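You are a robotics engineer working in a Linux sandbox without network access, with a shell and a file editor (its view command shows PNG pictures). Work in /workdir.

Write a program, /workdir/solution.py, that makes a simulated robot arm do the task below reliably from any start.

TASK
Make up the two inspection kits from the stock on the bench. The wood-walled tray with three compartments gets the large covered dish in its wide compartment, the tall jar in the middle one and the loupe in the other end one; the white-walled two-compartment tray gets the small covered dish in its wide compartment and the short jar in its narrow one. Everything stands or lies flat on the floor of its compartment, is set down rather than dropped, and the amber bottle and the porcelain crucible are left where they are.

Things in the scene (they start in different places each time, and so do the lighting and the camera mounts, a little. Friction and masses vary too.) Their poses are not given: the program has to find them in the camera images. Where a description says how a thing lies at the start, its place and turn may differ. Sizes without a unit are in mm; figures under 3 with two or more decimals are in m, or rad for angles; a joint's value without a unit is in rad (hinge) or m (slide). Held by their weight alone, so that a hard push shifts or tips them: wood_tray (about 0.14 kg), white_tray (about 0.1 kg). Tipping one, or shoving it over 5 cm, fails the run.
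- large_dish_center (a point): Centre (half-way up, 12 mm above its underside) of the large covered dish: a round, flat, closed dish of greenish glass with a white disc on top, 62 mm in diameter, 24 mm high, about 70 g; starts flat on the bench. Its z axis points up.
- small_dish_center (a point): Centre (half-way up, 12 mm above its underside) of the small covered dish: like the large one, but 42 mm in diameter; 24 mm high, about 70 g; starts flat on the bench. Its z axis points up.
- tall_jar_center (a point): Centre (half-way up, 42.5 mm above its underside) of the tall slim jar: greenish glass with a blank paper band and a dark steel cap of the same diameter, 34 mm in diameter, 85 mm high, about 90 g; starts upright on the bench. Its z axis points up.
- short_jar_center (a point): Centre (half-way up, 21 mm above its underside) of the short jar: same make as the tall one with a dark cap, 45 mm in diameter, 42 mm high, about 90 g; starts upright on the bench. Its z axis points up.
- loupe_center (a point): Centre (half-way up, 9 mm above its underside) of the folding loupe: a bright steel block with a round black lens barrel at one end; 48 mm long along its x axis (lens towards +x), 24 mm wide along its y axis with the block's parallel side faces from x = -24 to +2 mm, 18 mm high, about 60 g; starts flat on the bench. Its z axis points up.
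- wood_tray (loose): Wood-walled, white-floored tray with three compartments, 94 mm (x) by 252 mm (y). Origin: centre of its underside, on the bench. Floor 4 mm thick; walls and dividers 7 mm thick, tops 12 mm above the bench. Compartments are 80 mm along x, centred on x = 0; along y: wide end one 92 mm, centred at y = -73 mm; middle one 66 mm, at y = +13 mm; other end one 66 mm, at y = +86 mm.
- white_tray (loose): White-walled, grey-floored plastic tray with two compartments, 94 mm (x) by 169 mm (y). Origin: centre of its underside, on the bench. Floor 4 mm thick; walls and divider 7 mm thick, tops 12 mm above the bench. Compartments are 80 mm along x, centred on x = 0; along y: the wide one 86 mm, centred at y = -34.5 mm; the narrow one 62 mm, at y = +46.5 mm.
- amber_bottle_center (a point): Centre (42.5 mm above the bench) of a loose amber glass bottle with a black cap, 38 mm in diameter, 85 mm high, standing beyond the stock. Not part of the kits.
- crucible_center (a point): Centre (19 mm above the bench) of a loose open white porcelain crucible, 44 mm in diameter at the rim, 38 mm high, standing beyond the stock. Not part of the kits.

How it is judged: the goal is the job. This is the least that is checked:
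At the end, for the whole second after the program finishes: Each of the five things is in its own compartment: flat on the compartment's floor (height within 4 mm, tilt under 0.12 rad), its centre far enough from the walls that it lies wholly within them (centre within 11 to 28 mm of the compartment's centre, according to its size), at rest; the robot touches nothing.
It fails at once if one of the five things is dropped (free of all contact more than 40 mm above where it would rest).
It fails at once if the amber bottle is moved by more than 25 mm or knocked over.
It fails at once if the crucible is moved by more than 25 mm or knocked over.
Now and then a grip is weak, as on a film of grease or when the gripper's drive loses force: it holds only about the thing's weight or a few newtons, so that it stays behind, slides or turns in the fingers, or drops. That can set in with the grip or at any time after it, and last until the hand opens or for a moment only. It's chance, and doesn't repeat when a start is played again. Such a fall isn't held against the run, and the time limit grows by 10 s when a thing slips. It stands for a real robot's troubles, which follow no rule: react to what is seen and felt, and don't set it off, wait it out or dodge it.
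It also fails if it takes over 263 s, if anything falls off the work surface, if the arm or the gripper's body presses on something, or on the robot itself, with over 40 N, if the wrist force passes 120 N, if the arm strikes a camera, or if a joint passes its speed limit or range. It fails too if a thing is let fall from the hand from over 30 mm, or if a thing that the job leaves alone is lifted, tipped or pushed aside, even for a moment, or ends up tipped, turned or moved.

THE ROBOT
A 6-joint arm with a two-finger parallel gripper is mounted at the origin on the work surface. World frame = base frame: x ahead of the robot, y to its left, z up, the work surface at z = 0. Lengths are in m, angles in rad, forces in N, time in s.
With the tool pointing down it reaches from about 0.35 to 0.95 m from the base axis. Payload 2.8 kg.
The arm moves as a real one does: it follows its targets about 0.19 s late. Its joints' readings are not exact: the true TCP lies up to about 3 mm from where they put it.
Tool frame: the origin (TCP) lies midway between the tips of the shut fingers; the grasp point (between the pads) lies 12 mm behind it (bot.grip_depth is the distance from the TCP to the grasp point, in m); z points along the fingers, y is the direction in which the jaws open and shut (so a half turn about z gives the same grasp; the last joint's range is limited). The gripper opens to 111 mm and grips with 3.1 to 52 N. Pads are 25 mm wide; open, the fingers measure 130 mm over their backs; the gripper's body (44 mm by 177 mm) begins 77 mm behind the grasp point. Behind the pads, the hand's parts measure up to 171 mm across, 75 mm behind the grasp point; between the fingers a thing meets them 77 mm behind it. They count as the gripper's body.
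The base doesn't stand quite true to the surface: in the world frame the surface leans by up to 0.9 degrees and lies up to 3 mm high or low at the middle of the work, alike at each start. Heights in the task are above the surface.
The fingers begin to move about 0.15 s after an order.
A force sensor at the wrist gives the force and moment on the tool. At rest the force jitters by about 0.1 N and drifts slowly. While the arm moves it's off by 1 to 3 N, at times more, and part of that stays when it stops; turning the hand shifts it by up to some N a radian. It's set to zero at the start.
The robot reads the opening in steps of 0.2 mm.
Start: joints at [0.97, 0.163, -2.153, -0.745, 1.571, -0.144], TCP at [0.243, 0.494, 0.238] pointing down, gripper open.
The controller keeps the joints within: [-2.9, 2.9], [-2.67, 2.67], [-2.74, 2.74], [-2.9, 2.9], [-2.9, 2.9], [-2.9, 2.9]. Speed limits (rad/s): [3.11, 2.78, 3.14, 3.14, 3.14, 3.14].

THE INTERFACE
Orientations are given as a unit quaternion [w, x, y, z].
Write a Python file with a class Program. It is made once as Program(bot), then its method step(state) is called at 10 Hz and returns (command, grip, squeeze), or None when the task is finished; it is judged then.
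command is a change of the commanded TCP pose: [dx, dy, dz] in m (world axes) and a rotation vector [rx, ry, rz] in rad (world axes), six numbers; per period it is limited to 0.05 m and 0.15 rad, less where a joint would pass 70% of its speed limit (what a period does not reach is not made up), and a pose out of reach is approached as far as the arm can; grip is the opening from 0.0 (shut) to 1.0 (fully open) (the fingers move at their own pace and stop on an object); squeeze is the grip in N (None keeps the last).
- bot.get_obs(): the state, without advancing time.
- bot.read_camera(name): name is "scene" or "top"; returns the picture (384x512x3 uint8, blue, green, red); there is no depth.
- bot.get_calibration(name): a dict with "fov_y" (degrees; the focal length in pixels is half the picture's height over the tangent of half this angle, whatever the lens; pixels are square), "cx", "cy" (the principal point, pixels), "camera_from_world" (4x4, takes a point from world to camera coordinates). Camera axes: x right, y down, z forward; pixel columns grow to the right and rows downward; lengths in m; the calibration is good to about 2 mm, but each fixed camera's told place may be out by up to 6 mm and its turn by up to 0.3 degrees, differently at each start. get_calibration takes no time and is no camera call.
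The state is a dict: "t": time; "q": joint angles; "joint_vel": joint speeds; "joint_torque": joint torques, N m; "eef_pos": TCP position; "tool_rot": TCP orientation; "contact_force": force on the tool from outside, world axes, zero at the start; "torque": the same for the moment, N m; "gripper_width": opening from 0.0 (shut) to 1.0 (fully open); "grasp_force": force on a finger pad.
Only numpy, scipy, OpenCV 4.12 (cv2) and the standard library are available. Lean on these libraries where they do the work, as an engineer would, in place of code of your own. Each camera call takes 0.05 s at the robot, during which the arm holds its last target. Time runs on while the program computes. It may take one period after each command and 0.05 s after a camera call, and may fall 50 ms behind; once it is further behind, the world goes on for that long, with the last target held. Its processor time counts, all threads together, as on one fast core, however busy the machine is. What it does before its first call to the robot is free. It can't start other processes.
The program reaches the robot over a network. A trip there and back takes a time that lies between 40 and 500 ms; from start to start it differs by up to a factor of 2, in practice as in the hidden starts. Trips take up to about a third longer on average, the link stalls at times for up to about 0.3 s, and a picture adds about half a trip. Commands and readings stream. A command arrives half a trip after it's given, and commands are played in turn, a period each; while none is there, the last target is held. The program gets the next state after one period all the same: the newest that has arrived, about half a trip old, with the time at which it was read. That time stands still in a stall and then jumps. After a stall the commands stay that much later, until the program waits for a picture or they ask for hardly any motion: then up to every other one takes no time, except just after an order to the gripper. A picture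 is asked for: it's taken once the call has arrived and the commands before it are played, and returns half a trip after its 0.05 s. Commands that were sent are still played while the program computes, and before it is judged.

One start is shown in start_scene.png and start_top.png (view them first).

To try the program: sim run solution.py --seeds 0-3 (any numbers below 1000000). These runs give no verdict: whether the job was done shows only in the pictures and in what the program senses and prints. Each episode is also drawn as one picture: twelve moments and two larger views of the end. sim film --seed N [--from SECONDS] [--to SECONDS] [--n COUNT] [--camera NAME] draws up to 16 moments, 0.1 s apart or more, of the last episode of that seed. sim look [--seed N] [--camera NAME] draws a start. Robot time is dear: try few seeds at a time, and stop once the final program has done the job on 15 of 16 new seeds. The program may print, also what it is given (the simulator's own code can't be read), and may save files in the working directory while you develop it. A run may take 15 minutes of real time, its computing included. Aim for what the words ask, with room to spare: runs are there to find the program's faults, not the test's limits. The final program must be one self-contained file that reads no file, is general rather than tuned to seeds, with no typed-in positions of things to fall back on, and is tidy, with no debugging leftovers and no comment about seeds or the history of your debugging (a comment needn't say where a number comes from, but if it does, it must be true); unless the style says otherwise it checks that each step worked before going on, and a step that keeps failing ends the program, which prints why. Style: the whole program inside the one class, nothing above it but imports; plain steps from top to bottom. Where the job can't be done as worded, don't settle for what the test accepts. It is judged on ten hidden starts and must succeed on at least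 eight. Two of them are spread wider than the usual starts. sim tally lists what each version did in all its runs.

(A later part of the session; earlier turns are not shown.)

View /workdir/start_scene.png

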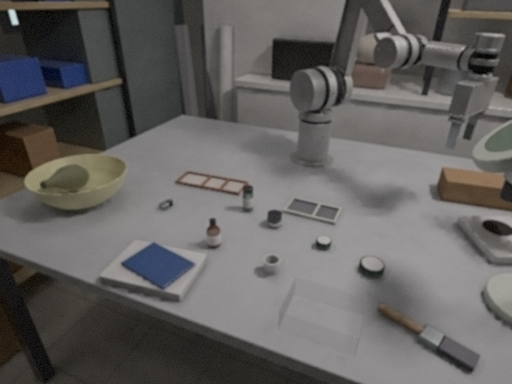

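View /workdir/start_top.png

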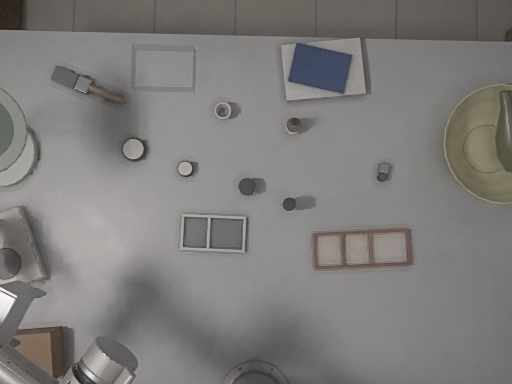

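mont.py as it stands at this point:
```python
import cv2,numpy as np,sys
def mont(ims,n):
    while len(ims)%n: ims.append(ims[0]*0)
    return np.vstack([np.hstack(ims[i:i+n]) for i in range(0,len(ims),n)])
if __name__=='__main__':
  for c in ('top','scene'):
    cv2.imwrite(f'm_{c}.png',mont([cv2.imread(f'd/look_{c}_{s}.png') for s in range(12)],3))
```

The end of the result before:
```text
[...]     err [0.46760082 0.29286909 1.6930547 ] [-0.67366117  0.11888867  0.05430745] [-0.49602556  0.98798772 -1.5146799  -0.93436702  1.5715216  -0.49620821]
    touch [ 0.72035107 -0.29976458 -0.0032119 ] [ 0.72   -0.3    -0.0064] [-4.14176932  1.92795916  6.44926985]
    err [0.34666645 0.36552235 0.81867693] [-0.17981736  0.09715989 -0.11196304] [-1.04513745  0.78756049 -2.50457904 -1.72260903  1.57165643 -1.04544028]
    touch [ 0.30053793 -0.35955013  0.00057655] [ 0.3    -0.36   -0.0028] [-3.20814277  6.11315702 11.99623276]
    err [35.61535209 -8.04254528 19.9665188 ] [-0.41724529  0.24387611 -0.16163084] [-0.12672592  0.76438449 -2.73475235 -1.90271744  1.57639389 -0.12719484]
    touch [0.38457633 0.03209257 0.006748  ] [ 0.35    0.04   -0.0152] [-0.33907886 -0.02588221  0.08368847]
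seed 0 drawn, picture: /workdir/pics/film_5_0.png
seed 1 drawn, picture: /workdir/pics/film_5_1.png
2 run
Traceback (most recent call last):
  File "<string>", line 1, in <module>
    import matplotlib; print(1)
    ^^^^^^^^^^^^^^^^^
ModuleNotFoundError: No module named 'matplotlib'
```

```bash
cd /workdir; cat > t2.py <<E
import pickle,numpy as np,cv2,glob
from mont import mont
np.set_printoptions(precision=2,suppress=True,linewidth=200)
log,ims=pickle.load(open('d/p2_-0.015.pkl','rb'))
def pr(a,b):
  for i in range(a,b):
    s=log[i];print(i,'%.2f'%s['t'],'cmd %.1f'%(s['cmd'][2]*1e3),s['eef_pos']*1e3,s['contact_force'],'g %.2f w %.1f gf %.1f'%(s['grip'],s['gripper_width']*111,s['grasp_force']),s['torque']*10)
pr(15,72); print(); pr(len(log)-128,len(log)-5)
cv2.imwrite('z.png',mont([cv2.resize(ims[1][130:330,300:500],None,fx=4,fy=4,interpolation=2),cv2.resize(ims[-2][30:230,130:330],None,fx=4,fy=4,interpolation=2)],2))
E
python3 t2.py
```

View /workdir/z.png

```text
15 1.30 cmd 118.7 [322.1  367.71 170.5 ] [-1.96 -0.48 -0.58] g 0.50 w 55.5 gf 0.0 [0.05 0.02 0.04]
16 1.38 cmd 89.2 [331.28 352.62 161.93] [1.31 2.11 0.23] g 0.50 w 55.5 gf 0.0 [-0.09 -0.22 -0.04]
17 1.47 cmd 52.8 [339.53 338.92 154.15] [ 0.65 -0.41 -0.67] g 0.50 w 55.5 gf 0.0 [-0.41 -0.12 -0.1 ]
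18 1.63 cmd 23.3 [352.27 317.22 141.74] [ 0.71 -0.41  1.25] g 0.50 w 55.5 gf 0.0 [-0.41 -0.11  0.14]
19 1.72 cmd 12.0 [356.43 309.92 137.48] [ 1.07  1.01 -0.33] g 0.50 w 55.5 gf 0.0 [-0.38 -0.13 -0.12]
20 1.82 cmd 12.0 [359.58 304.38 133.55] [ 0.53 -0.35  0.39] g 0.50 w 55.5 gf 0.0 [-0.35 -0.21 -0.21]
21 1.90 cmd 12.0 [361.43 303.32 129.95] [ 0.76 -0.54  0.69] g 0.50 w 55.5 gf 0.0 [-0.42 -0.03 -0.02]
22 2.00 cmd 12.0 [364.34 304.02 117.02] [ 0.43 -0.58  1.77] g 0.50 w 55.5 gf 0.0 [-0.1   0.11 -0.05]
23 2.08 cmd 12.0 [365.59 304.46  95.1 ] [ 0.05 -0.32  1.06] g 0.50 w 55.5 gf 0.0 [-0.17 -0.18 -0.17]
24 2.21 cmd 12.0 [362.53 302.43  51.34] [-2.1  -0.48 -0.27] g 0.50 w 55.5 gf 0.0 [ 0.17 -0.2  -0.03]
25 2.27 cmd 12.0 [358.12 299.82  30.66] [ 1.76  0.71 -0.54] g 0.50 w 55.5 gf 0.0 [-0.02 -0.    0.16]
26 2.43 cmd 12.0 [353.25 296.95  10.2 ] [-0.33 -0.57 -1.52] g 0.50 w 55.5 gf 0.0 [-0.37  0.33  0.01]
27 2.48 cmd 12.0 [354.75 297.81  10.69] [-0.34 -0.66 -0.81] g 0.50 w 55.5 gf 0.0 [-0.38  0.04  0.03]
28 2.58 cmd 12.0 [357.96 299.69  12.85] [ 0.21 -0.36  0.32] g 0.50 w 55.5 gf 0.0 [-0.13 -0.19 -0.  ]
29 2.67 cmd 12.0 [359.4 300.5  13.7] [ 0.48 -0.07 -0.35] g 0.50 w 55.5 gf 0.0 [-0.12  0.01 -0.07]
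30 2.81 cmd 12.0 [360.29 300.79  14.13] [ 0.33 -0.3  -0.23] g 0.50 w 55.5 gf 0.0 [-0.24  0.05 -0.03]
31 2.92 cmd 12.0 [360.68 300.91  14.28] [ 0.75 -0.44 -0.35] g 0.50 w 55.5 gf 0.0 [-0.34 -0.2  -0.11]
32 3.03 cmd 12.0 [361.09 300.63  14.27] [ 0.48 -0.56 -0.08] g 0.50 w 55.5 gf 0.0 [-0.01 -0.23 -0.03]
33 3.08 cmd 12.0 [361.07 300.54  14.05] [ 0.58  0.05 -0.04] g 0.50 w 55.5 gf 0.0 [-0.09 -0.05 -0.11]
34 3.17 cmd 11.6 [360.65 300.28  13.21] [ 0.26 -0.44 -0.6 ] g 0.50 w 55.5 gf 0.0 [-0.21  0.07  0.03]
35 3.98 cmd 11.2 [360.49 300.14  12.67] [ 0.43 -0.4   0.03] g 0.50 w 55.5 gf 0.0 [-0.23 -0.12 -0.02]
36 4.10 cmd 10.8 [360.49 300.14  12.68] [ 0.2  -0.45 -0.06] g 0.50 w 55.5 gf 0.0 [-0.11 -0.06 -0.07]
37 4.21 cmd 10.4 [360.44 300.13  12.64] [ 0.21 -0.41 -0.1 ] g 0.50 w 55.5 gf 0.0 [-0.23 -0.15  0.04]
38 4.31 cmd 10.0 [360.47 300.14  12.66] [ 0.35 -0.33 -0.33] g 0.50 w 55.5 gf 0.0 [-0.1   0.04 -0.12]
39 4.38 cmd 9.6 [360.48 300.14  12.67] [ 0.4  -0.3   0.01] g 0.50 w 55.5 gf 0.0 [-0.1   0.16 -0.04]
40 4.45 cmd 9.2 [360.49 300.17  12.68] [ 0.3  -0.17 -0.01] g 0.50 w 55.5 gf 0.0 [-0.09 -0.09 -0.05]
41 4.62 cmd 8.8 [360.28 300.    11.96] [ 0.18 -0.52  0.02] g 0.50 w 55.5 gf 0.0 [-0.08 -0.04  0.09]
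42 4.67 cmd 8.4 [360.16 299.97  11.7 ] [ 0.16 -0.78 -0.32] g 0.50 w 55.5 gf 0.0 [-0.05  0.08  0.02]
43 4.81 cmd 8.0 [360.19 299.99  11.15] [-0.02 -0.69 -0.12] g 0.50 w 55.5 gf 0.0 [-0.18  0.08 -0.22]
44 4.85 cmd 7.6 [360.52 300.12  11.13] [ 0.32 -0.62 -0.2 ] g 0.50 w 55.5 gf 0.0 [-0.14 -0.28  0.06]
45 4.94 cmd 7.2 [360.74 300.11  10.88] [ 0.44 -0.18  0.17] g 0.50 w 55.5 gf 0.0 [-0.03 -0.02  0.17]
46 5.13 cmd 6.8 [360.49 299.98  10.07] [-0.27 -0.5  -0.36] g 0.50 w 55.5 gf 0.0 [-0.23 -0.02  0.09]
47 5.21 cmd 6.4 [360.44 299.94   9.76] [ 0.13 -0.63 -0.18] g 0.50 w 55.5 gf 0.0 [-0.1   0.03 -0.08]
48 5.27 cmd 6.0 [360.34 299.87   9.5 ] [ 0.38 -0.74  0.1 ] g 0.50 w 55.5 gf 0.0 [-0.07  0.02  0.01]
49 5.42 cmd 5.6 [360.42 299.94   8.89] [-0.02 -0.35 -0.17] g 0.50 w 55.5 gf 0.0 [-0.26 -0.02 -0.12]
50 5.53 cmd 5.2 [360.77 300.13   8.61] [ 0.19 -0.62  0.12] g 0.50 w 55.5 gf 0.0 [-0.05 -0.24  0.02]
51 5.59 cmd 4.8 [360.72 300.08   8.34] [-0.26 -0.2   0.  ] g 0.50 w 55.5 gf 0.0 [-0.1  -0.04 -0.11]
52 5.71 cmd 4.4 [360.58 300.03   7.81] [ 0.38 -0.71  0.14] g 0.50 w 55.5 gf 0.0 [-0.18 -0.16 -0.07]
53 5.82 cmd 4.0 [360.53 300.02   7.36] [ 0.45 -0.28  0.04] g 0.50 w 55.5 gf 0.0 [-0.06 -0.08 -0.11]
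54 5.93 cmd 3.6 [360.5  300.     6.96] [ 0.56 -0.04 -0.02] g 0.50 w 55.5 gf 0.0 [-0.28 -0.   -0.13]
55 6.03 cmd 3.2 [360.55 300.     6.63] [ 0.42 -0.23 -0.02] g 0.50 w 55.5 gf 0.0 [-0.01 -0.08  0.1 ]
56 6.10 cmd 2.8 [360.52 299.99   6.38] [0.41 0.15 0.08] g 0.50 w 55.5 gf 0.0 [ 0.08  0.07 -0.09]
57 6.22 cmd 2.4 [360.55 300.     5.93] [ 0.25 -0.6  -0.02] g 0.50 w 55.5 gf 0.0 [-0.14 -0.04  0.03]
58 6.30 cmd 2.0 [360.54 299.98   5.57] [ 0.1  -0.44 -0.13] g 0.50 w 55.5 gf 0.0 [-0.14 -0.26 -0.02]
59 6.42 cmd 1.6 [360.5  299.99   5.08] [ 0.2  -0.07 -0.34] g 0.50 w 55.5 gf 0.0 [-0.01 -0.2  -0.03]
60 6.51 cmd 1.2 [360.49 299.99   4.72] [-0.14 -0.42 -0.06] g 0.50 w 55.5 gf 0.0 [-0.24 -0.1  -0.19]
61 6.57 cmd 0.8 [360.52 300.     4.51] [ 0.08 -0.58 -0.25] g 0.50 w 55.5 gf 0.0 [ 0.01  0.17 -0.11]
62 6.73 cmd 0.4 [360.5  299.96   3.8 ] [ 0.4  -0.23  0.18] g 0.50 w 55.5 gf 0.0 [-0.07  0.08 -0.07]
63 6.83 cmd 12.8 [360.55 300.02   3.56] [-2.82 -2.62  6.47] g 0.50 w 55.5 gf 3.2 [-3.03  7.03  1.1 ]
64 6.91 cmd 45.2 [360.55 300.02   3.45] [-10.9   -7.73  17.54] g 0.50 w 55.5 gf 8.8 [-11.35  23.35   3.5 ]
65 7.03 cmd 85.2 [360.62 300.09   3.41] [-23.63 -17.04  36.16] g 0.50 w 55.5 gf 18.1 [-28.64  51.07   4.53]
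66 7.12 cmd 117.6 [360.64 300.08   3.36] [-34.13 -23.32  50.66] g 0.50 w 55.5 gf 25.2 [-42.16  72.24   4.49]
67 7.22 cmd 130.0 [360.68 300.1    3.34] [-44.77 -29.66  65.44] g 0.50 w 55.5 gf 32.7 [-56.46  94.3    3.89]
68 7.32 cmd 130.0 [360.66 300.1    3.28] [-55.93 -36.6   81.53] g 0.50 w 55.5 gf 40.7 [-72.09 117.65   3.58]
69 7.42 cmd 130.0 [361.16 300.33   3.66] [3.54 1.96 0.72] g 0.50 w 55.5 gf 0.0 [ 1.53 -3.23  0.04]
70 7.53 cmd 130.0 [360.07 299.68   9.87] [ 0.85  0.55 -2.05] g 0.50 w 55.5 gf 0.0 [-0.04 -0.54  0.03]
71 7.58 cmd 130.0 [360.5  299.96  22.1 ] [ 1.69 -0.17 -2.96] g 0.50 w 55.5 gf 0.0 [-0.17 -0.23  0.02]

436 46.65 cmd 50.1 [446.25 -52.6  134.09] [-0.21  1.68  1.45] g 1.00 w 102.4 gf 0.0 [ 0.06 -0.09  0.05]
437 46.75 cmd 19.6 [468.09 -87.06 133.75] [-1.79  1.36  1.41] g 1.00 w 109.9 gf 0.0 [-0.32 -0.28  0.09]
438 46.88 cmd 8.0 [ 494.25 -129.58  133.  ] [ 1.45  2.7  -0.43] g 1.00 w 111.0 gf 0.0 [-0.61 -0.4   0.04]
439 46.98 cmd 8.0 [ 508.64 -153.85  132.28] [ 2.06  0.81 -0.82] g 1.00 w 111.0 gf 0.0 [-0.78 -0.6  -0.17]
440 47.12 cmd 8.0 [ 519.12 -171.99  130.21] [ 0.02 -0.32  1.6 ] g 1.00 w 111.0 gf 0.0 [-0.57 -0.53 -0.16]
441 47.23 cmd 8.0 [ 520.78 -175.59  120.03] [ 1.57 -0.19 -0.89] g 1.00 w 111.0 gf 0.0 [0.07 0.32 0.02]
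442 47.30 cmd 8.0 [ 524.45 -178.07  106.32] [ 1.52 -0.12  1.85] g 1.00 w 111.0 gf 0.0 [-0.24 -0.14 -0.05]
443 47.38 cmd 8.0 [ 526.74 -179.42   84.48] [2.2  0.29 1.91] g 1.00 w 111.0 gf 0.0 [-0.24 -0.49  0.12]
444 47.52 cmd 8.0 [ 522.69 -177.61   35.19] [-0.38 -1.77 -2.29] g 1.00 w 111.0 gf 0.0 [-0.25 -0.4   0.06]
445 47.58 cmd 8.0 [ 519.43 -176.03   18.43] [-0.19 -2.   -0.62] g 1.00 w 111.0 gf 0.0 [-0.26 -0.08 -0.12]
446 47.68 cmd 8.0 [ 517.43 -175.04    7.39] [-0.08  0.3  -0.71] g 1.00 w 111.0 gf 0.0 [-0.02 -0.17 -0.07]
447 47.83 cmd 8.0 [ 520.25 -177.13    9.09] [ 0.73  0.33 -0.27] g 1.00 w 111.0 gf 0.0 [-0.19 -0.38 -0.08]
448 47.93 cmd 8.0 [ 521.09 -177.89    9.84] [1.02 0.2  0.17] g 1.00 w 111.0 gf 0.0 [-0.07 -0.22 -0.04]
449 48.01 cmd 8.0 [ 521.27 -178.15   10.02] [ 0.27  0.17 -0.12] g 1.00 w 111.0 gf 0.0 [-0.22 -0.33 -0.19]
450 48.11 cmd 8.0 [ 521.38 -178.37   10.17] [ 0.77 -0.21 -0.28] g 1.00 w 111.0 gf 0.0 [-0.06 -0.25 -0.21]
451 48.23 cmd 8.0 [ 521.45 -178.45   10.24] [ 0.18 -0.27 -0.13] g 1.00 w 111.0 gf 0.0 [-0.09 -0.26  0.05]
452 48.33 cmd 8.0 [ 521.49 -178.49   10.26] [ 0.18 -0.26  0.14] g 1.00 w 111.0 gf 0.0 [-0.19 -0.23  0.14]
453 48.42 cmd 8.0 [ 521.3  -178.36    9.74] [ 0.84 -0.09 -0.13] g 0.00 w 111.0 gf 0.0 [-0.05 -0.37  0.01]
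454 48.52 cmd 8.0 [ 520.8  -178.33    8.94] [ 0.44 -0.17  0.2 ] g 0.00 w 111.0 gf 0.0 [-0.1  -0.25 -0.25]
455 48.63 cmd 8.0 [ 520.63 -178.28    8.59] [ 0.45 -0.53 -0.04] g 0.00 w 111.0 gf 0.0 [-0.17 -0.07  0.03]
456 48.73 cmd 8.0 [ 520.63 -178.26    8.6 ] [ 0.3  -0.19  0.12] g 0.00 w 111.0 gf 0.0 [-0.14 -0.39 -0.05]
457 48.81 cmd 8.0 [ 520.63 -178.23    8.56] [ 0.2  -0.19  0.02] g 0.00 w 111.0 gf 0.0 [-0.08 -0.19 -0.04]
458 48.88 cmd 8.0 [ 520.61 -178.24    8.55] [ 0.41 -0.23 -0.05] g 0.00 w 111.0 gf 0.0 [-0.03 -0.31 -0.25]
459 48.98 cmd 8.0 [ 520.63 -178.26    8.58] [ 0.33 -0.24  0.04] g 0.00 w 111.0 gf 0.0 [-0.17 -0.33 -0.09]
460 49.10 cmd 8.0 [ 520.65 -178.24    8.58] [ 0.38  0.02 -0.08] g 0.00 w 106.1 gf 0.0 [-0.09 -0.37 -0.09]
461 49.23 cmd 8.0 [ 520.64 -178.28    8.59] [ 0.5  -0.11  0.09] g 0.00 w 90.6 gf 0.0 [-0.29 -0.39 -0.01]
462 49.33 cmd 8.0 [ 520.64 -178.23    8.57] [ 0.45 -0.05 -0.11] g 0.00 w 78.5 gf 0.0 [-0.22 -0.3  -0.04]
463 49.44 cmd 8.0 [ 520.65 -178.27    8.57] [ 0.37 -0.26  0.19] g 0.00 w 65.0 gf 0.0 [-0.15 -0.39 -0.06]
464 49.48 cmd 8.0 [ 520.65 -178.26    8.6 ] [ 0.42 -0.21 -0.1 ] g 0.00 w 61.0 gf 0.0 [-0.09 -0.33  0.13]
465 49.55 cmd 8.0 [ 520.63 -178.24    8.58] [ 0.44 -0.17 -0.12] g 0.00 w 51.7 gf 0.0 [-0.09 -0.31  0.18]
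466 49.67 cmd 8.0 [ 520.65 -178.28    8.59] [ 0.74 -0.16 -0.11] g 0.00 w 36.5 gf 0.0 [ 0.06 -0.3  -0.19]
467 49.83 cmd 8.0 [ 520.61 -178.25    8.56] [ 0.49 -0.02  0.3 ] g 0.00 w 17.9 gf 0.1 [ 0.15 -0.53 -0.03]
468 49.92 cmd 8.0 [ 520.61 -178.27    8.56] [ 0.51 -0.08 -0.23] g 0.00 w 6.6 gf 0.0 [-0.13 -0.45 -0.18]
469 50.03 cmd 8.0 [ 520.64 -178.26    8.59] [ 0.35 -0.26 -0.01] g 0.00 w 0.7 gf 0.0 [-0.11 -0.28 -0.04]
470 50.08 cmd 8.0 [ 520.62 -178.23    8.57] [ 0.38 -0.28  0.09] g 0.00 w 0.4 gf 0.0 [-0.12 -0.3  -0.05]
471 50.18 cmd 8.0 [ 520.61 -178.24    8.57] [ 0.39 -0.33  0.04] g 0.00 w 0.4 gf 0.0 [-0.02 -0.36 -0.08]
472 50.31 cmd 8.0 [ 520.64 -178.26    8.59] [ 0.43 -0.25 -0.04] g 0.00 w 0.4 gf 0.0 [-0.03 -0.42 -0.09]
473 50.35 cmd 9.6 [ 520.64 -178.28    8.59] [ 0.48 -0.15  0.34] g 0.00 w 0.4 gf 0.0 [-0.07 -0.41 -0.11]
474 50.53 cmd 13.9 [ 520.64 -178.28    8.58] [ 0.42 -0.1  -0.15] g 0.00 w 0.4 gf 0.0 [-0.06 -0.53 -0.19]
475 50.61 cmd 19.1 [ 520.64 -178.25    8.57] [ 0.41 -0.18  0.09] g 0.00 w 0.4 gf 0.0 [-0.04 -0.37  0.03]
476 50.73 cmd 23.4 [ 520.62 -178.26    8.57] [ 0.26 -0.07  0.22] g 0.00 w 0.4 gf 0.0 [-0.12 -0.15 -0.12]
477 50.73 cmd 25.0 [ 520.6  -178.23    8.54] [ 0.22 -0.16  0.09] g 0.00 w 0.4 gf 0.0 [-0.02 -0.36  0.18]
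478 50.88 cmd 25.0 [ 520.64 -178.3     8.6 ] [ 0.4  -0.1  -0.01] g 0.00 w 0.4 gf 0.0 [ 0.15 -0.23 -0.29]
479 51.02 cmd 25.0 [ 520.61 -178.24    8.55] [ 0.48 -0.08 -0.08] g 0.00 w 0.4 gf 0.0 [ 0.04 -0.33  0.08]
480 51.12 cmd 25.0 [ 520.64 -178.29    8.62] [ 0.09 -0.22 -0.05] g 0.00 w 0.4 gf 0.0 [-0.02 -0.44 -0.15]
481 51.23 cmd 25.0 [ 520.9  -178.42   11.27] [ 0.51  0.28 -0.52] g 0.00 w 0.4 gf 0.0 [-0.17 -0.19 -0.09]
482 51.33 cmd 25.0 [ 522.3  -179.12   17.75] [ 1.24 -0.29 -0.28] g 0.00 w 0.4 gf 0.0 [-0.09 -0.28 -0.1 ]
483 51.44 cmd 25.0 [ 524.16 -180.04   24.88] [ 1.29 -0.07 -0.23] g 0.00 w 0.4 gf 0.0 [-0.27 -0.25  0.05]
484 51.53 cmd 25.0 [ 523.86 -179.91   27.18] [ 0.31 -0.21  0.03] g 0.00 w 0.4 gf 0.0 [-0.03 -0.25 -0.03]
485 51.64 cmd 25.0 [ 522.14 -179.07   26.48] [ 0.57 -0.36  0.36] g 0.00 w 0.4 gf 0.0 [-0.08 -0.12 -0.09]
486 51.74 cmd 25.0 [ 521.37 -178.66   25.96] [ 0.29 -0.35 -0.07] g 0.00 w 0.4 gf 0.0 [-0.37 -0.3  -0.08]
487 51.84 cmd 25.0 [ 521.03 -178.49   25.72] [ 0.09 -0.54 -0.37] g 0.00 w 0.4 gf 0.0 [-0.22 -0.25  0.01]
488 51.90 cmd 25.0 [ 520.92 -178.41   25.65] [ 0.16 -0.39 -0.4 ] g 0.00 w 0.4 gf 0.0 [-0.16 -0.29 -0.16]
489 52.03 cmd 25.0 [ 520.77 -178.35   25.56] [ 0.51 -0.43 -0.32] g 0.00 w 0.4 gf 0.0 [-0.51 -0.37 -0.13]
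490 52.09 cmd 25.0 [ 520.7  -178.3    25.54] [ 0.09 -0.34 -0.4 ] g 0.00 w 0.4 gf 0.0 [-0.32 -0.29 -0.05]
491 52.19 cmd 25.0 [ 520.69 -178.3    25.51] [ 0.21 -0.67 -0.28] g 0.00 w 0.4 gf 0.0 [-0.28 -0.31 -0.07]
492 52.33 cmd 25.0 [ 520.66 -178.28   25.5 ] [ 0.22 -0.48 -0.3 ] g 0.00 w 0.4 gf 0.0 [-0.38 -0.4  -0.03]
493 52.43 cmd 25.0 [ 520.6  -178.22   25.45] [ 0.24 -0.43 -0.36] g 0.00 w 0.4 gf 0.0 [-0.35 -0.33 -0.06]
494 52.51 cmd 25.0 [ 520.58 -178.23   25.45] [ 0.42 -0.81 -0.32] g 0.00 w 0.4 gf 0.0 [-0.39 -0.13  0.  ]
495 52.58 cmd 25.0 [ 520.6  -178.21   25.46] [ 0.44 -0.39 -0.5 ] g 0.00 w 0.4 gf 0.0 [-0.19 -0.18 -0.08]
496 52.73 cmd 25.0 [ 520.56 -178.22   25.43] [ 0.33 -0.56 -0.58] g 0.00 w 0.4 gf 0.0 [-0.3  -0.22  0.14]
497 52.83 cmd 25.0 [ 520.58 -178.25   25.44] [ 0.31 -0.57 -0.51] g 0.00 w 0.4 gf 0.0 [-0.37 -0.35  0.14]
498 52.92 cmd 23.8 [ 520.57 -178.25   25.43] [ 0.4  -0.72 -0.37] g 0.00 w 0.4 gf 0.0 [-0.17 -0.06 -0.13]
499 54.37 cmd 20.5 [ 520.58 -178.22   25.45] [ 0.39 -0.4  -0.34] g 0.00 w 0.4 gf 0.0 [-0.3  -0.2  -0.08]
500 54.48 cmd 16.5 [ 520.56 -178.2    25.43] [ 0.22 -0.56 -0.52] g 0.00 w 0.4 gf 0.0 [-0.31 -0.14 -0.01]
501 54.57 cmd 13.2 [ 520.56 -178.22   25.42] [ 0.36 -0.49 -0.4 ] g 0.00 w 0.4 gf 0.0 [-0.25 -0.17  0.03]
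502 54.66 cmd 12.0 [ 520.6  -178.23   25.46] [ 0.22 -0.37 -0.39] g 0.00 w 0.4 gf 0.0 [-0.42 -0.43 -0.02]
503 54.75 cmd 12.0 [ 520.59 -178.21   25.43] [ 0.33 -0.49 -0.3 ] g 0.00 w 0.4 gf 0.0 [-0.37 -0.33 -0.13]
504 54.88 cmd 12.0 [ 520.58 -178.23   25.45] [ 0.53 -0.43 -0.35] g 0.00 w 0.4 gf 0.0 [-0.24 -0.32 -0.14]
505 54.94 cmd 12.0 [ 520.58 -178.24   25.4 ] [ 0.57 -0.78 -0.12] g 0.00 w 0.4 gf 0.0 [-0.35 -0.35 -0.07]
506 55.04 cmd 12.0 [ 520.55 -178.23   23.67] [-0.66 -0.46 -0.16] g 0.00 w 0.4 gf 0.0 [-0.36 -0.42  0.07]
507 55.14 cmd 12.0 [ 519.65 -177.76   18.78] [ 0.35 -1.22 -0.04] g 0.00 w 0.4 gf 0.0 [-0.26 -0.51  0.05]
508 55.27 cmd 12.0 [ 517.99 -176.72   12.39] [ 0.12 -0.14 -0.14] g 0.00 w 0.4 gf 0.0 [-0.1  -0.56 -0.13]
509 55.30 cmd 12.0 [ 517.85 -176.61   11.76] [ 0.39 -0.83 -0.11] g 0.00 w 0.4 gf 0.0 [ 0.17 -0.44 -0.29]
510 55.40 cmd 12.0 [ 517.84 -176.63   11.  ] [0.28 0.1  0.35] g 0.00 w 0.4 gf 0.0 [-0.06 -0.33  0.11]
511 55.56 cmd 12.0 [ 519.52 -177.48   12.  ] [ 0.34 -0.52 -0.63] g 0.00 w 0.4 gf 0.0 [-0.11 -0.37 -0.09]
512 55.64 cmd 12.0 [ 519.99 -177.75   12.25] [ 0.25 -0.34 -0.01] g 0.00 w 0.4 gf 0.0 [-0.19 -0.31  0.06]
513 55.74 cmd 11.6 [ 520.33 -177.92   12.46] [ 0.4  -0.16  0.19] g 0.00 w 0.4 gf 0.0 [-0.25 -0.21 -0.01]
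514 55.88 cmd 11.2 [ 520.52 -177.98   12.55] [ 0.14 -0.28 -0.15] g 0.00 w 0.4 gf 0.0 [-0.18 -0.12 -0.16]
515 55.98 cmd 10.8 [ 520.65 -178.09   12.65] [ 0.06 -0.23 -0.09] g 0.00 w 0.4 gf 0.0 [-0.19 -0.37  0.03]
516 55.99 cmd 10.4 [ 520.65 -178.05   12.64] [ 0.22 -0.21  0.19] g 0.00 w 0.4 gf 0.0 [-0.11 -0.38 -0.09]
517 56.09 cmd 10.0 [ 520.67 -178.1    12.65] [ 0.05 -0.51 -0.12] g 0.00 w 0.4 gf 0.0 [-0.09 -0.27 -0.  ]
518 56.26 cmd 9.6 [ 520.74 -178.11   12.69] [ 0.23 -0.42 -0.04] g 0.00 w 0.4 gf 0.0 [-0.23 -0.14 -0.14]
519 56.38 cmd 9.2 [ 520.93 -178.22   12.84] [ 0.36 -0.34  0.09] g 0.00 w 0.4 gf 0.0 [-0.3  -0.29 -0.02]
520 56.48 cmd 8.8 [ 520.88 -178.18   12.41] [ 0.22 -0.62  0.2 ] g 0.00 w 0.4 gf 0.0 [-0.32 -0.38 -0.01]
521 56.58 cmd 8.4 [ 520.7  -178.08   11.66] [ 0.77 -0.55  0.  ] g 0.00 w 0.4 gf 0.0 [-0.19 -0.07 -0.06]
522 56.62 cmd 8.0 [ 520.63 -178.07   11.35] [ 0.4  -0.1   0.09] g 0.00 w 0.4 gf 0.0 [-0.25 -0.18 -0.01]
523 56.77 cmd 7.6 [ 520.64 -178.08   10.82] [ 0.43 -0.5   0.35] g 0.00 w 0.4 gf 0.0 [-0.09 -0.21 -0.  ]
524 56.88 cmd 7.2 [ 520.71 -178.12   10.47] [-0.07  0.12  0.08] g 0.00 w 0.4 gf 0.0 [-0.07 -0.3  -0.01]
525 56.98 cmd 6.8 [ 520.72 -178.12   10.08] [ 0.01 -0.45  0.21] g 0.00 w 0.4 gf 0.0 [-0.13 -0.22 -0.14]
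526 57.08 cmd 6.4 [ 520.68 -178.06    9.67] [0.15 0.02 0.11] g 0.00 w 0.4 gf 0.0 [-0.08 -0.18 -0.06]
527 57.17 cmd 6.0 [ 520.67 -178.09    9.27] [ 0.28 -0.11  0.18] g 0.00 w 0.4 gf 0.0 [-0.11 -0.35  0.05]
528 57.27 cmd 5.6 [ 520.72 -178.11    8.94] [ 0.04 -0.49  0.08] g 0.00 w 0.4 gf 0.0 [ 0.04 -0.14 -0.04]
529 57.34 cmd 5.2 [ 520.7  -178.11    8.62] [ 0.11 -0.68  0.32] g 0.00 w 0.4 gf 0.0 [-0.15 -0.42 -0.26]
530 57.48 cmd 4.8 [ 520.7  -178.11    8.09] [ 0.5  -0.1   0.23] g 0.00 w 0.4 gf 0.0 [-0.09 -0.18 -0.  ]
531 57.57 cmd 4.4 [ 520.7  -178.12    7.74] [ 0.35 -0.53  0.6 ] g 0.00 w 0.4 gf 0.0 [-0.16 -0.38 -0.11]
532 57.65 cmd 4.0 [ 520.72 -178.13    7.41] [ 0.18 -0.32  0.11] g 0.00 w 0.4 gf 0.0 [-0.17 -0.19  0.03]
533 57.72 cmd 4.0 [ 520.7  -178.1     7.13] [ 0.06 -0.17 -0.01] g 0.00 w 0.4 gf 0.0 [-0.11 -0.02  0.08]
534 57.88 cmd 4.0 [ 520.75 -178.09    6.53] [ 0.46 -0.41 -0.16] g 0.00 w 0.4 gf 0.0 [ 0.09 -0.19 -0.12]
535 57.97 cmd 4.0 [ 520.69 -178.13    6.13] [ 0.47  0.01 -0.07] g 0.00 w 0.4 gf 0.0 [-0.02 -0.32  0.05]
536 58.02 cmd 4.0 [ 520.68 -178.13    5.92] [0.23 0.17 0.23] g 0.00 w 0.4 gf 0.0 [-0.03 -0.2  -0.06]
537 58.12 cmd 4.0 [ 520.67 -178.09    5.52] [0.3  0.12 0.14] g 0.00 w 0.4 gf 0.0 [-0.14 -0.18 -0.07]
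538 58.24 cmd 4.0 [ 520.69 -178.11    5.01] [ 0.11 -0.26  0.22] g 0.00 w 0.4 gf 0.0 [-0.1  -0.17 -0.12]
539 58.34 cmd 4.0 [ 520.67 -178.06    4.65] [0.17 0.12 0.43] g 0.00 w 0.4 gf 0.0 [-0.09 -0.23 -0.05]
540 58.48 cmd 4.0 [ 520.67 -178.08    4.55] [ 0.24 -0.32  0.24] g 0.00 w 0.4 gf 0.0 [-0.09 -0.14  0.07]
541 58.55 cmd 4.0 [ 520.7  -178.1     4.56] [ 0.   -0.03  0.34] g 0.00 w 0.4 gf 0.0 [ 0.05 -0.23 -0.08]
542 58.68 cmd 4.0 [ 520.73 -178.13    4.57] [ 0.16 -0.13  0.06] g 0.00 w 0.4 gf 0.0 [-0.19 -0.27  0.21]
543 58.73 cmd 4.0 [ 520.69 -178.14    4.56] [0.34 0.06 0.23] g 0.75 w 0.4 gf 0.0 [-0.04 -0.17 -0.21]
544 58.85 cmd 4.0 [ 520.71 -178.1     4.57] [0.19 0.12 0.06] g 0.75 w 0.4 gf 0.0 [-0.08 -0.1  -0.15]
545 58.98 cmd 4.0 [ 520.7  -178.09    4.55] [0.22 0.06 0.21] g 0.75 w 0.4 gf 0.0 [-0.05 -0.14  0.08]
546 59.08 cmd 4.0 [ 520.65 -178.08    4.51] [0.24 0.02 0.28] g 0.75 w 0.4 gf 0.0 [-0.15 -0.44  0.05]
547 59.17 cmd 4.0 [ 520.73 -178.1     4.59] [0.15 0.19 0.22] g 0.75 w 0.4 gf 0.0 [-0.09 -0.29  0.04]
548 59.25 cmd 4.0 [ 520.67 -178.09    4.52] [0.27 0.   0.04] g 0.75 w 0.4 gf 0.0 [-0.07 -0.27 -0.04]
549 59.36 cmd 4.0 [ 520.69 -178.12    4.53] [ 0.12 -0.01  0.39] g 0.75 w 0.9 gf 0.0 [-0.08 -0.03 -0.08]
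550 59.47 cmd 4.0 [ 520.69 -178.12    4.56] [ 0.22 -0.12  0.44] g 0.75 w 10.8 gf 0.0 [ 0.04 -0.25 -0.01]
551 59.58 cmd 4.0 [ 520.71 -178.11    4.58] [ 0.22 -0.08  0.14] g 0.75 w 23.9 gf 0.0 [-0.04 -0.11 -0.03]
552 59.66 cmd 4.0 [ 520.75 -178.1     4.6 ] [0.19 0.16 0.05] g 0.75 w 34.0 gf 0.0 [-0.08 -0.2   0.05]
553 59.69 cmd 4.0 [ 520.69 -178.14    4.55] [0.54 0.13 0.23] g 0.75 w 38.2 gf 0.0 [-0.05 -0.34 -0.06]
554 59.88 cmd 4.0 [ 520.69 -178.11    4.57] [ 0.3  -0.01  0.01] g 0.75 w 60.8 gf 0.0 [-0.04 -0.27 -0.15]
555 59.96 cmd 4.0 [ 520.64 -178.28    4.58] [ 0.43 -0.16  0.09] g 0.75 w 71.0 gf 0.0 [-0.04 -0.44 -0.08]
556 60.03 cmd 4.0 [ 520.67 -178.29    4.6 ] [0.3  0.01 0.15] g 0.75 w 79.6 gf 0.0 [-0.09 -0.11  0.08]
557 60.17 cmd 4.0 [ 520.65 -178.26    4.58] [ 0.42 -0.18  0.13] g 0.75 w 83.1 gf 0.0 [-0.15 -0.34 -0.11]
558 60.25 cmd 16.0 [ 520.65 -178.23    4.56] [0.61 0.15 0.09] g 0.75 w 83.1 gf 0.0 [ 0.06 -0.29 -0.15]
```

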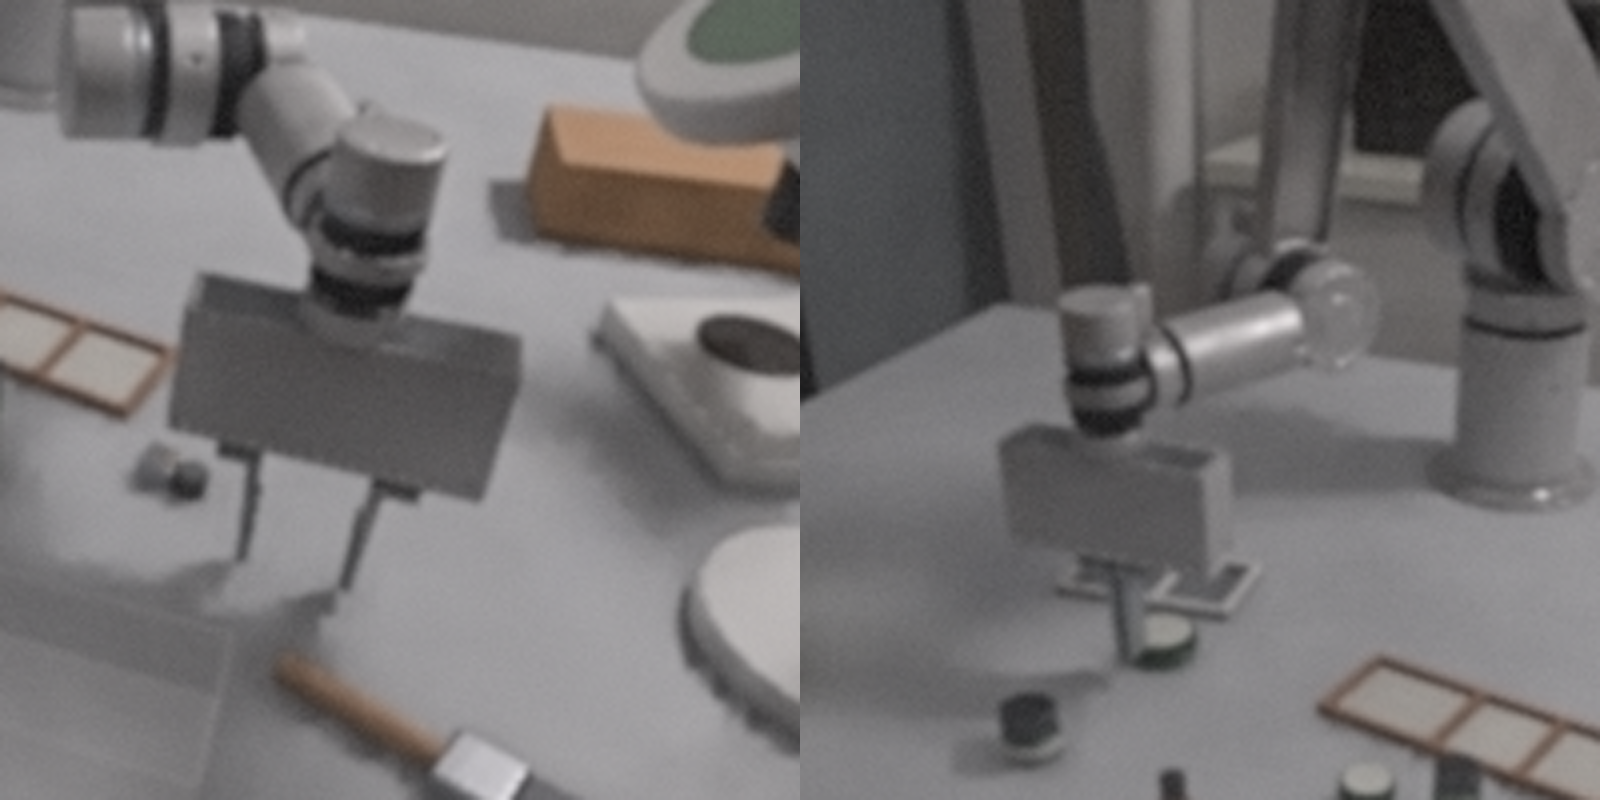

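```bash
cd /workdir; cat > t3.py <<E
import pickle,numpy as np,glob
from scipy.optimize import least_squares
from scipy.spatial.transform import Rotation as R
log=sum([pickle.load(open(f,'rb'))[0] for f in glob.glob('d/p2_*')],[])
q=np.array([s['q'] for s in log]);p=np.array([s['eef_pos'] for s in log]);tz=R.from_quat([s['tool_rot'] for s in log],scalar_first=True).as_matrix()[:,:,2]
def fk(x):
    d1,a2,a3,d4,d5,d6=x
    b=q[:,1];c=b-q[:,2];d=c+q[:,3]
    r=a2*np.sin(b)+a3*np.sin(c)+d5*np.sin(d);z=d1+a2*np.cos(b)+a3*np.cos(c)+d5*np.cos(d)
    return np.c_[r*np.cos(q[:,0])-d4*np.sin(q[:,0]),r*np.sin(q[:,0])+d4*np.cos(q[:,0]),z]+d6*tz
r=least_squares(lambda x:(fk(x)-p).ravel(),[.2,.4,.4,.08,.2,.28]);print(r.x,np.abs(r.fun).max())
d1,a2,a3,d4,d5,d6=r.x
D=np.sqrt(a2**2+a3**2+2*a2*a3*np.cos(2.74));print(D)
for pit in(0,.1,.2,.3):
  print(pit,[round(np.hypot(np.sqrt(max(0,D*D-(z+d6*np.cos(pit)+d5*np.sin(pit)-d1)**2))+d5*np.cos(pit)-d6*np.sin(pit),d4),3) for z in(.01,.03,.06,.1,.15)])
P=np.array([[.36,.3,3.6],[.68,.36,.55],[.72,-.3,-3.15],[.3,-.36,.7]]);A=np.c_[P[:,:2],np.ones(4)];c=np.linalg.lstsq(A,P[:,2])[0];print(c,A@c-P[:,2])
E
python3 t3.py; for s in $(seq 40 159); do p=$(sim look --seed $s --camera top | awk '{print $2}'); mv $p d/look_top_$s.png; done
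cat > cal.py <<E
# approximate calibration for 'look' pictures, by aligning the fixed clutter with a calibrated picture (development only)
import pickle,cv2,numpy as np,glob
from scipy.spatial.transform import Rotation as R
c0=pickle.load(open('d/c0.pkl','rb'))['top']
def feat(im):
    l=cv2.cvtColor(cv2.GaussianBlur(im,(0,0),1).astype('f4')/255,cv2.COLOR_BGR2Lab)*np.array([1,2,2],'f4')
    g=np.sqrt((cv2.Sobel(l,-1,1,0)**2+cv2.Sobel(l,-1,0,1)**2).sum(2));return np.tanh(g/20)
f0=feat(cv2.imread('d/look_top_0.png'));out={}
boxes=[(35,62,120,112),(266,40,362,100),(430,80,480,190),(118,42,190,95),(70,332,132,365)]
for s in range(len(glob.glob('d/look_top_*'))):
    f=cv2.copyMakeBorder(feat(cv2.imread(f'd/look_top_{s}.png')),40,40,40,40,0);A=[];B=[]
    for x0,y0,x1,y1 in boxes:
        m=cv2.matchTemplate(f[y0:y1+80,x0:x1+80],f0[y0:y1,x0:x1],cv2.TM_CCOEFF_NORMED);l=np.array(cv2.minMaxLoc(cv2.resize(m,None,fx=4,fy=4,interpolation=2))[3])/4-.375-40
        c=np.array([x0+x1,y0+y1])/2;A.append(c);B.append(c+l)
    M,inl=cv2.estimateAffinePartial2D(np.array(A[:4]),np.array(B[:4]),ransacReprojThreshold=2.5)
    k=np.hypot(M[0,0],M[1,0]);a=np.arctan2(M[1,0],M[0,0]);c=dict(c0);c['cx'],c['cy']=M@[c0['cx'],c0['cy'],1]
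    c['fov_y']=np.degrees(2*np.arctan(np.tan(np.radians(c0['fov_y']/2))/k));T=np.eye(4);T[:3,:3]=R.from_euler('z',a).as_matrix();c['camera_from_world']=T@c0['camera_from_world'];out[s]=c
    if abs(k-1)>.025 or inl.sum()<3:print(s,k,a,inl.sum())
pickle.dump(out,open('d/cals.pkl','wb'))
E
python3 cal.py
```

```text
[0.29742 0.41615 0.35059 0.07914 0.21918 0.23188] 4.440892098500626e-16
0.1658719972787433
0 [np.float64(0.384), np.float64(0.389), np.float64(0.393), np.float64(0.39), np.float64(0.37)]
0.1 [np.float64(0.366), np.float64(0.369), np.float64(0.369), np.float64(0.36), np.float64(0.333)]
0.2 [np.float64(0.343), np.float64(0.344), np.float64(0.341), np.float64(0.327), np.float64(0.291)]
0.3 [np.float64(0.317), np.float64(0.316), np.float64(0.31), np.float64(0.292), np.float64(0.245)]
[-10.12085582   5.15136759   5.63724075] [-0.06085707  0.05955112 -0.04518572  0.04649167]
4 0.9708852562866697 0.015956372612484556 3
58 0.9749417490073781 0.012929723663818758 3
133 0.9705329574131082 -0.015675325900301126 3
```

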